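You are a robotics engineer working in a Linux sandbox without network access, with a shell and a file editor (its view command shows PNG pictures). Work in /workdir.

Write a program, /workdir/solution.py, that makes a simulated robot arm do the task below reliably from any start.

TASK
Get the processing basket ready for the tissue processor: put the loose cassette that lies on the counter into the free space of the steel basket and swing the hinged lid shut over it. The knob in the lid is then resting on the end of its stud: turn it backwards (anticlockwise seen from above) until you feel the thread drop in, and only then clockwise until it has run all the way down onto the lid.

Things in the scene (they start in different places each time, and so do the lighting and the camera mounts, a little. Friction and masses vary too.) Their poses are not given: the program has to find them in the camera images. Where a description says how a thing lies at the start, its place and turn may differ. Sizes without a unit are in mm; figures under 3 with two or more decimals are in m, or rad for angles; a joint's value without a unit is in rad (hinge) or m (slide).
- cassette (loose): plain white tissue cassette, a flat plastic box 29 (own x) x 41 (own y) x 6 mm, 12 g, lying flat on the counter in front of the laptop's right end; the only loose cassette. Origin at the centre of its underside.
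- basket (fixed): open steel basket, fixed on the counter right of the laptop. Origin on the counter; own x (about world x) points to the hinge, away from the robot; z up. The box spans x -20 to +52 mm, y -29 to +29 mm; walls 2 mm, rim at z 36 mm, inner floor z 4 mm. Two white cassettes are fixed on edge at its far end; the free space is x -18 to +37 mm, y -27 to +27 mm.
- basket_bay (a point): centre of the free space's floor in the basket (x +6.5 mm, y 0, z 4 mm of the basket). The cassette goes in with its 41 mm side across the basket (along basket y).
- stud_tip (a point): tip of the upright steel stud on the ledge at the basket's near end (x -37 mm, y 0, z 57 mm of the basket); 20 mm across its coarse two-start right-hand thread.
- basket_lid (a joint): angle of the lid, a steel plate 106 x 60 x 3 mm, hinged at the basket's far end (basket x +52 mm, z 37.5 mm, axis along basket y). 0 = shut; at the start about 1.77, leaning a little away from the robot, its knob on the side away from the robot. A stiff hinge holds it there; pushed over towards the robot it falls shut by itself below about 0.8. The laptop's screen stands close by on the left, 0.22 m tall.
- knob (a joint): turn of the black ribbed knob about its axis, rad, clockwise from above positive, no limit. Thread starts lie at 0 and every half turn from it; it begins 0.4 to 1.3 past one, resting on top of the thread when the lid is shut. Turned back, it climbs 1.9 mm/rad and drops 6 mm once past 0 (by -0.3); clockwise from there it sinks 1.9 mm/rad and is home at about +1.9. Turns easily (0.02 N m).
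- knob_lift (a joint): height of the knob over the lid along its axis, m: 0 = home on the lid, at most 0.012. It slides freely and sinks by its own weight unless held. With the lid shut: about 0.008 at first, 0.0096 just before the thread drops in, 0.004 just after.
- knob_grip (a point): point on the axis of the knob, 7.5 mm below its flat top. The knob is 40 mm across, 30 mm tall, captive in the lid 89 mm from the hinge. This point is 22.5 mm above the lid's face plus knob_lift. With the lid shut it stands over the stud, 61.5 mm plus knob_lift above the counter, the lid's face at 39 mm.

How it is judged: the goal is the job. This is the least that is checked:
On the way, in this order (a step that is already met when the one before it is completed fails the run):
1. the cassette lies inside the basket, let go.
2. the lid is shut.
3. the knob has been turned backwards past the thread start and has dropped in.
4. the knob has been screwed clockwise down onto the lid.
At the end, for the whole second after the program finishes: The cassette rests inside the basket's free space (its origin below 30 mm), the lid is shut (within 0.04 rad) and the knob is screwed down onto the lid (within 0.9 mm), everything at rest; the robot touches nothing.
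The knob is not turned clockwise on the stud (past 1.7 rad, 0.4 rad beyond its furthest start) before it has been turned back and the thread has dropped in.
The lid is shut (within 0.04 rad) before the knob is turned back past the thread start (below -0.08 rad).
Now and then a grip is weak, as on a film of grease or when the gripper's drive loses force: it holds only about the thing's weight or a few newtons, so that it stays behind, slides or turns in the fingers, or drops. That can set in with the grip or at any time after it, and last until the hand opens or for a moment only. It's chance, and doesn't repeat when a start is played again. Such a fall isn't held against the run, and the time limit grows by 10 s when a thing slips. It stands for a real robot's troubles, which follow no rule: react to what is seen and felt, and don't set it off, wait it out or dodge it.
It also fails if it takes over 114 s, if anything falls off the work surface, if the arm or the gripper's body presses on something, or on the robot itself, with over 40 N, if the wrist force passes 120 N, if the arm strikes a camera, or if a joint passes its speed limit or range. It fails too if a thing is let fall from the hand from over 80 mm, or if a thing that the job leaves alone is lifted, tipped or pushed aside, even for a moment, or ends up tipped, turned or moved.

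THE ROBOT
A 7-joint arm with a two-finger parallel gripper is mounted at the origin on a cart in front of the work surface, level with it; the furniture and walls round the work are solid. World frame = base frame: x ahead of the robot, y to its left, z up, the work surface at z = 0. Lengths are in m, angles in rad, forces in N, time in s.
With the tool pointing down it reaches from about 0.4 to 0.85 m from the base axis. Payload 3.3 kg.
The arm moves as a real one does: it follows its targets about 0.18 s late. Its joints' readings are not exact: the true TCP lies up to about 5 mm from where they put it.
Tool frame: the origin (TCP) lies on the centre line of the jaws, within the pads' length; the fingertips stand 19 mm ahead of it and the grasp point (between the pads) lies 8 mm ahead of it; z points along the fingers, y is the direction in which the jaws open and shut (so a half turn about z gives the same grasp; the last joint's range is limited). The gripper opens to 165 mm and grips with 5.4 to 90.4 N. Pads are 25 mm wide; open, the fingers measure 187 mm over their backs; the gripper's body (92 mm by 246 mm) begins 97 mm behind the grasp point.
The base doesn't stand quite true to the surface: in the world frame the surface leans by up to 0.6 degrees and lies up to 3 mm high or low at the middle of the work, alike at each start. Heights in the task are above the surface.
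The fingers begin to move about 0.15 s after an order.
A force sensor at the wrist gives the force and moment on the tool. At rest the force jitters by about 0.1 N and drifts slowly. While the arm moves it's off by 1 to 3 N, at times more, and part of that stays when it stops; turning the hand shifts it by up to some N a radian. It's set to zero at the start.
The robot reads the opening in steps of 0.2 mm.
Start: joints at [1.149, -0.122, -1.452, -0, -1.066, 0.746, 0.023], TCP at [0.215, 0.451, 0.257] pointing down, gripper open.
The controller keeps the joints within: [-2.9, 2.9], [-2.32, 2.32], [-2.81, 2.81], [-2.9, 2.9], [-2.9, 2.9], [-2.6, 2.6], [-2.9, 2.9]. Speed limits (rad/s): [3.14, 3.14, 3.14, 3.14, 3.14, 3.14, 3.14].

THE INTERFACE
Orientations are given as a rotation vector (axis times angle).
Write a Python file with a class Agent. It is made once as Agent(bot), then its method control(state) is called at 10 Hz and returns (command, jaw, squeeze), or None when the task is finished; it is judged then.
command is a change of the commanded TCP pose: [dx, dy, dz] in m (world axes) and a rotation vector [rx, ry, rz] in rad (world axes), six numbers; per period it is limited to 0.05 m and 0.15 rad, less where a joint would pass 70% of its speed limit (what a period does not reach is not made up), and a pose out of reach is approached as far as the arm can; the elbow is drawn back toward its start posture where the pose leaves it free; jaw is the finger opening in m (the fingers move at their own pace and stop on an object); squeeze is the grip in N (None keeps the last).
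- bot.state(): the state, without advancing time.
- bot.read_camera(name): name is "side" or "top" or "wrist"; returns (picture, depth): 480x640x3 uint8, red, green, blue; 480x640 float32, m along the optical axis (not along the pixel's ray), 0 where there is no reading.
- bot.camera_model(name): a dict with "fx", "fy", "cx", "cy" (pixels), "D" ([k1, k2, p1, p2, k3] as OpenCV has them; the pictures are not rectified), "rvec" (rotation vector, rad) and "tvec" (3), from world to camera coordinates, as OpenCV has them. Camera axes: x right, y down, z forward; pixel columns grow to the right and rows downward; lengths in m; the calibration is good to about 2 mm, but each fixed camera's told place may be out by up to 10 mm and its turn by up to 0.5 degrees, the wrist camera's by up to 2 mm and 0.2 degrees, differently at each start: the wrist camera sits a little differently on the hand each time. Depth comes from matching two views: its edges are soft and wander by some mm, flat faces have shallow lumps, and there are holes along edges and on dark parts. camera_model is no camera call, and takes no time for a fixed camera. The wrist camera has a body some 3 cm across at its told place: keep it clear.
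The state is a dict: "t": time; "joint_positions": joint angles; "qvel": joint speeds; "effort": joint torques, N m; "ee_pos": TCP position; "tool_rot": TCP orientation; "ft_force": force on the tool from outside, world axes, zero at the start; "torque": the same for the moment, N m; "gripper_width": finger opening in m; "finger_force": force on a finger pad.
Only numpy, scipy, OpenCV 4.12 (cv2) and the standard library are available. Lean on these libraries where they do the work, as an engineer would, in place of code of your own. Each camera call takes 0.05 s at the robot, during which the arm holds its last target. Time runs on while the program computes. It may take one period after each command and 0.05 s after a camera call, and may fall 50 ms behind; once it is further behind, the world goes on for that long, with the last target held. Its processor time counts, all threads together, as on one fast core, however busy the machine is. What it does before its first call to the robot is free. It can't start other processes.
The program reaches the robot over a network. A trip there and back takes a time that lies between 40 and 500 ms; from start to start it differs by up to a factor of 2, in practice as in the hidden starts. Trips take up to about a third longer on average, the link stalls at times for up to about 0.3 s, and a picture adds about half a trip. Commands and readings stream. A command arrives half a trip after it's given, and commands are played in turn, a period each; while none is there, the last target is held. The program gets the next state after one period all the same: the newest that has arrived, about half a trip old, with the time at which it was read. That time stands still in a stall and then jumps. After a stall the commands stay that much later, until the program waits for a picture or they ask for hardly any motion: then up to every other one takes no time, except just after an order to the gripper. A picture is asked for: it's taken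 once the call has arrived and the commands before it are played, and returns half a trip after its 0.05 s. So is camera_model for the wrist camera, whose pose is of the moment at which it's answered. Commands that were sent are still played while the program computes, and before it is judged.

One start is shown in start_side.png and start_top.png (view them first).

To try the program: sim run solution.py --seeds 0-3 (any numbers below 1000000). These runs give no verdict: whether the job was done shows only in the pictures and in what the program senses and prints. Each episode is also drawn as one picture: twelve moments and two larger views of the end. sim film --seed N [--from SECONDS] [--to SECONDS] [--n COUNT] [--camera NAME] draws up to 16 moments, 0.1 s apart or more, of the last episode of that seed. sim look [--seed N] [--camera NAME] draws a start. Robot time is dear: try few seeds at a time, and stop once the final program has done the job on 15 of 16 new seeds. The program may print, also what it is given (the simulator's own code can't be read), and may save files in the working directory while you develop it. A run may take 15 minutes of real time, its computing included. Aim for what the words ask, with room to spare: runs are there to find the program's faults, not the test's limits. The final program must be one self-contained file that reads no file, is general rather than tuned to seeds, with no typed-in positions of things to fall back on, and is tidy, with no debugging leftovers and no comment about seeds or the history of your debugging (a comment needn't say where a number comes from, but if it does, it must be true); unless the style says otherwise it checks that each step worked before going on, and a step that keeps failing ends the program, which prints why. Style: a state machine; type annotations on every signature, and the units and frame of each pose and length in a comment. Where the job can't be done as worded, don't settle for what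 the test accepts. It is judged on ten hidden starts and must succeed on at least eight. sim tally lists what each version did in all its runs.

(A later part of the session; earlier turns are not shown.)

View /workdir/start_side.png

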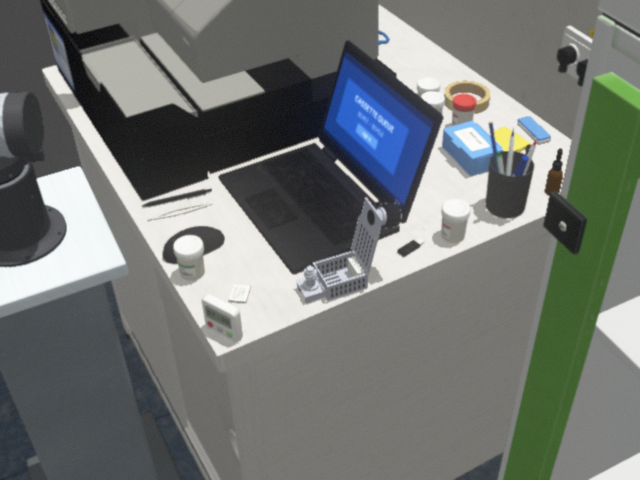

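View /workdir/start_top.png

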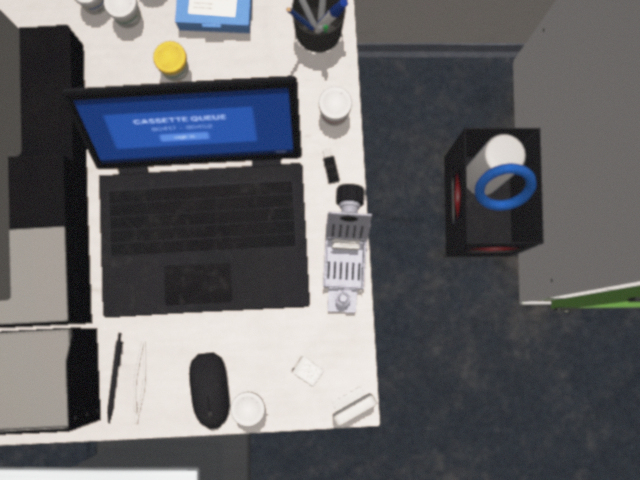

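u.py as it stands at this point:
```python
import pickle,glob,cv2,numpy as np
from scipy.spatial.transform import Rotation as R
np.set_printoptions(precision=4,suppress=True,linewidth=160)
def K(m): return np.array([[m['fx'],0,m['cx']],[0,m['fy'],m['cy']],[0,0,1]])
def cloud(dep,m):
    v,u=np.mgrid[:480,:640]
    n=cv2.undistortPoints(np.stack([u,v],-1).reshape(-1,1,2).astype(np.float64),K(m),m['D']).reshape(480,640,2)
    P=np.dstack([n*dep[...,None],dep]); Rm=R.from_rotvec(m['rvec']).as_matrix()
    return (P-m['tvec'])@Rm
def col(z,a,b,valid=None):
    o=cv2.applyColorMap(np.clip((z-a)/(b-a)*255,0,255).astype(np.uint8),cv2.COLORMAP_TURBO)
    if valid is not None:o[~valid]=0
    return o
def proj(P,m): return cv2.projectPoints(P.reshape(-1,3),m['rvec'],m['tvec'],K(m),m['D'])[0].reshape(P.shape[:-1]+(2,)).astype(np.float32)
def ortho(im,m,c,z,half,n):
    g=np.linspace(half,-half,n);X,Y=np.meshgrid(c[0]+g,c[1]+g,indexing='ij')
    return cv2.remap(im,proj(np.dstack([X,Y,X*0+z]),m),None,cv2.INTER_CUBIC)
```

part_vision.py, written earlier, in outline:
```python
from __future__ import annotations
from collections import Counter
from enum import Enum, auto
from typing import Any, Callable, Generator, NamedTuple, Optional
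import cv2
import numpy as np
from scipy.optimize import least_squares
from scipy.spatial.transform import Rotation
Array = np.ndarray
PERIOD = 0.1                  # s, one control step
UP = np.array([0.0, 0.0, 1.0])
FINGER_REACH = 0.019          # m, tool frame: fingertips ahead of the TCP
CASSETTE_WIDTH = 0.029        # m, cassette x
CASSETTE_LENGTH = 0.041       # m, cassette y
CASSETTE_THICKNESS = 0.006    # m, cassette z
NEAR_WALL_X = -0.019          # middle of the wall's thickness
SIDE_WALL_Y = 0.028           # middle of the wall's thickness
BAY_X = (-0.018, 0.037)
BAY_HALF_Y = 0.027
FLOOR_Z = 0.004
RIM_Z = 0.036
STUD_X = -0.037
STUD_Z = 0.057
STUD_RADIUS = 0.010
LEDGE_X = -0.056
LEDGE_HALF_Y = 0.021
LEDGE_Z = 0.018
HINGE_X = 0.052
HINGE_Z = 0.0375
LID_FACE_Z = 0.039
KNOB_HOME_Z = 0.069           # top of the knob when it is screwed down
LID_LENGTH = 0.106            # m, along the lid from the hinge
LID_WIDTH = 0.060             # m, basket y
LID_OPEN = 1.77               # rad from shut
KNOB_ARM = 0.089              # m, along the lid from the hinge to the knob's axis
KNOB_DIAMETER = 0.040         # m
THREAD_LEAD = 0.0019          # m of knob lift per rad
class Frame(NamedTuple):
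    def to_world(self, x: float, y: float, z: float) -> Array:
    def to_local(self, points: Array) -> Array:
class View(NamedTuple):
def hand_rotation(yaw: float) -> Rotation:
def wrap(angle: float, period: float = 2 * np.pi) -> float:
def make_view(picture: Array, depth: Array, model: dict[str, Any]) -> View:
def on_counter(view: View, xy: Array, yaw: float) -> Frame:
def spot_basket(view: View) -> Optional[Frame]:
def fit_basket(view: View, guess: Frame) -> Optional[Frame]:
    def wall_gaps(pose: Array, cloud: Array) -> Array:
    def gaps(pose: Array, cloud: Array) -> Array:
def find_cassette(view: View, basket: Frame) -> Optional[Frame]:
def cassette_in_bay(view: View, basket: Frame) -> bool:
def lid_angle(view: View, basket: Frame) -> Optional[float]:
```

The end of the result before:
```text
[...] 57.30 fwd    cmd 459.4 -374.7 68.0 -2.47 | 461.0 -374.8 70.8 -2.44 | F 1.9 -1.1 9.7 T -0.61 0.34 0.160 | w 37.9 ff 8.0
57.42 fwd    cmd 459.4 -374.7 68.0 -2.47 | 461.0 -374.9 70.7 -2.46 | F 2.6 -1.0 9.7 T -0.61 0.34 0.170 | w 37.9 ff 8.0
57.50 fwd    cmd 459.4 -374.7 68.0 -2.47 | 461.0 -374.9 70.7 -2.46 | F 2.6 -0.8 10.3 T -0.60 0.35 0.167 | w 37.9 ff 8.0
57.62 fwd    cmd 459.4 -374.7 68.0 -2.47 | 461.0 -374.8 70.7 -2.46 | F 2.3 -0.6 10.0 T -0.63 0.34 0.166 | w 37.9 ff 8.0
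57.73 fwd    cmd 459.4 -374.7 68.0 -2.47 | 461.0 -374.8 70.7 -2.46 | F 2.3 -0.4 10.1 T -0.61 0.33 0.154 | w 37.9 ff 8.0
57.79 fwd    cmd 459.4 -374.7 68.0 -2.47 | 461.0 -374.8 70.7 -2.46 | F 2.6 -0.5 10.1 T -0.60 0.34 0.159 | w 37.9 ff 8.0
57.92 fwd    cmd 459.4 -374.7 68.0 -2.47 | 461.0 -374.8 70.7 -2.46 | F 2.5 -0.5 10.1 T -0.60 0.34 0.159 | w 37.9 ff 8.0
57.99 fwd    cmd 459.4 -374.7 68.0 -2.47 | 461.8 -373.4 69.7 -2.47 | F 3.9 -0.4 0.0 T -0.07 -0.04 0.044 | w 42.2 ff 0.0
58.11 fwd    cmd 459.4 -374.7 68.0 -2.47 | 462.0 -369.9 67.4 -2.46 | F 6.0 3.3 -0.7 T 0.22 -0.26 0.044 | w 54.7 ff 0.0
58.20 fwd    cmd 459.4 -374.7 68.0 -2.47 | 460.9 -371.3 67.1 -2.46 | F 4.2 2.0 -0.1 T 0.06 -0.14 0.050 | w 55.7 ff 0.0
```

View /workdir/pics/film_3_4.png

```bash
cd /workdir; cat > pv.py <<'E'
from u import *
import sys
from part_vision import make_view
rows=[]
for f in sys.argv[1:]:
  log,pics=pickle.load(open(f,'rb'));o=[]
  for c,(im,dep),m,st in pics:
    if c!='wrist':continue
    v=make_view(im,dep,m)
    o.append(np.vstack([im[:260,190:450,::-1],col(np.nan_to_num(v.height),-.005,.085,dep>0)[:260,190:450]]))
  rows.append(np.hstack((o+[o[0]*0]*8)[:8]))
cv2.imwrite('pics/m.png',np.vstack(rows))
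E
python3 pv.py data/p2.pkl; python3 -c "
from u import *
log,pics=pickle.load(open('data/p2.pkl','rb'))
print(np.array([np.linalg.norm(l[0]['ft_force']) for l in log[:70]]).round(1))"
```

View /workdir/pics/m.png

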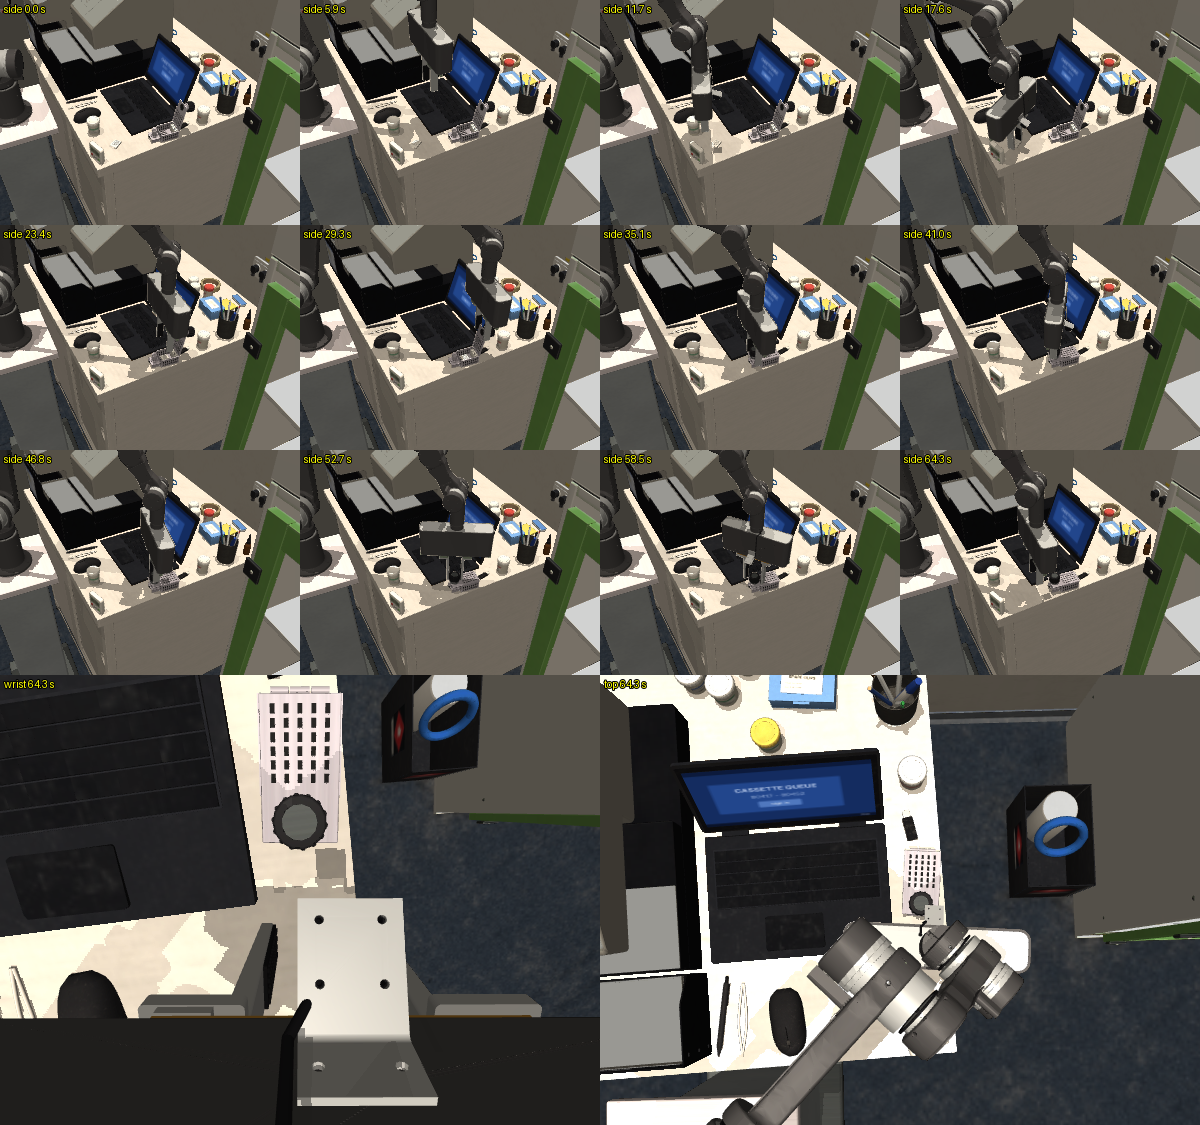

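```text
[0.  0.1 0.1 0.  1.3 2.  2.  2.  2.3 0.5 1.7 2.4 1.4 1.2 1.4 0.7 0.9 0.7 1.9 2.  1.9 1.9 1.5 1.4 2.  1.3 3.6 1.3 1.5 2.2 4.2 2.6 2.7 3.5 2.9 4.2 1.6 1.6 1.6
 3.  2.4 2.5 4.4 2.4 2.7 3.4 3.2 4.8 3.6 2.9 4.3 2.4 4.1 2.2 2.5 1.8 2.3 2.6 3.2 3.2 3.1 2.2 3.3 2.  3.2 2.9 2.6 2.7 2.7 2.7]
```

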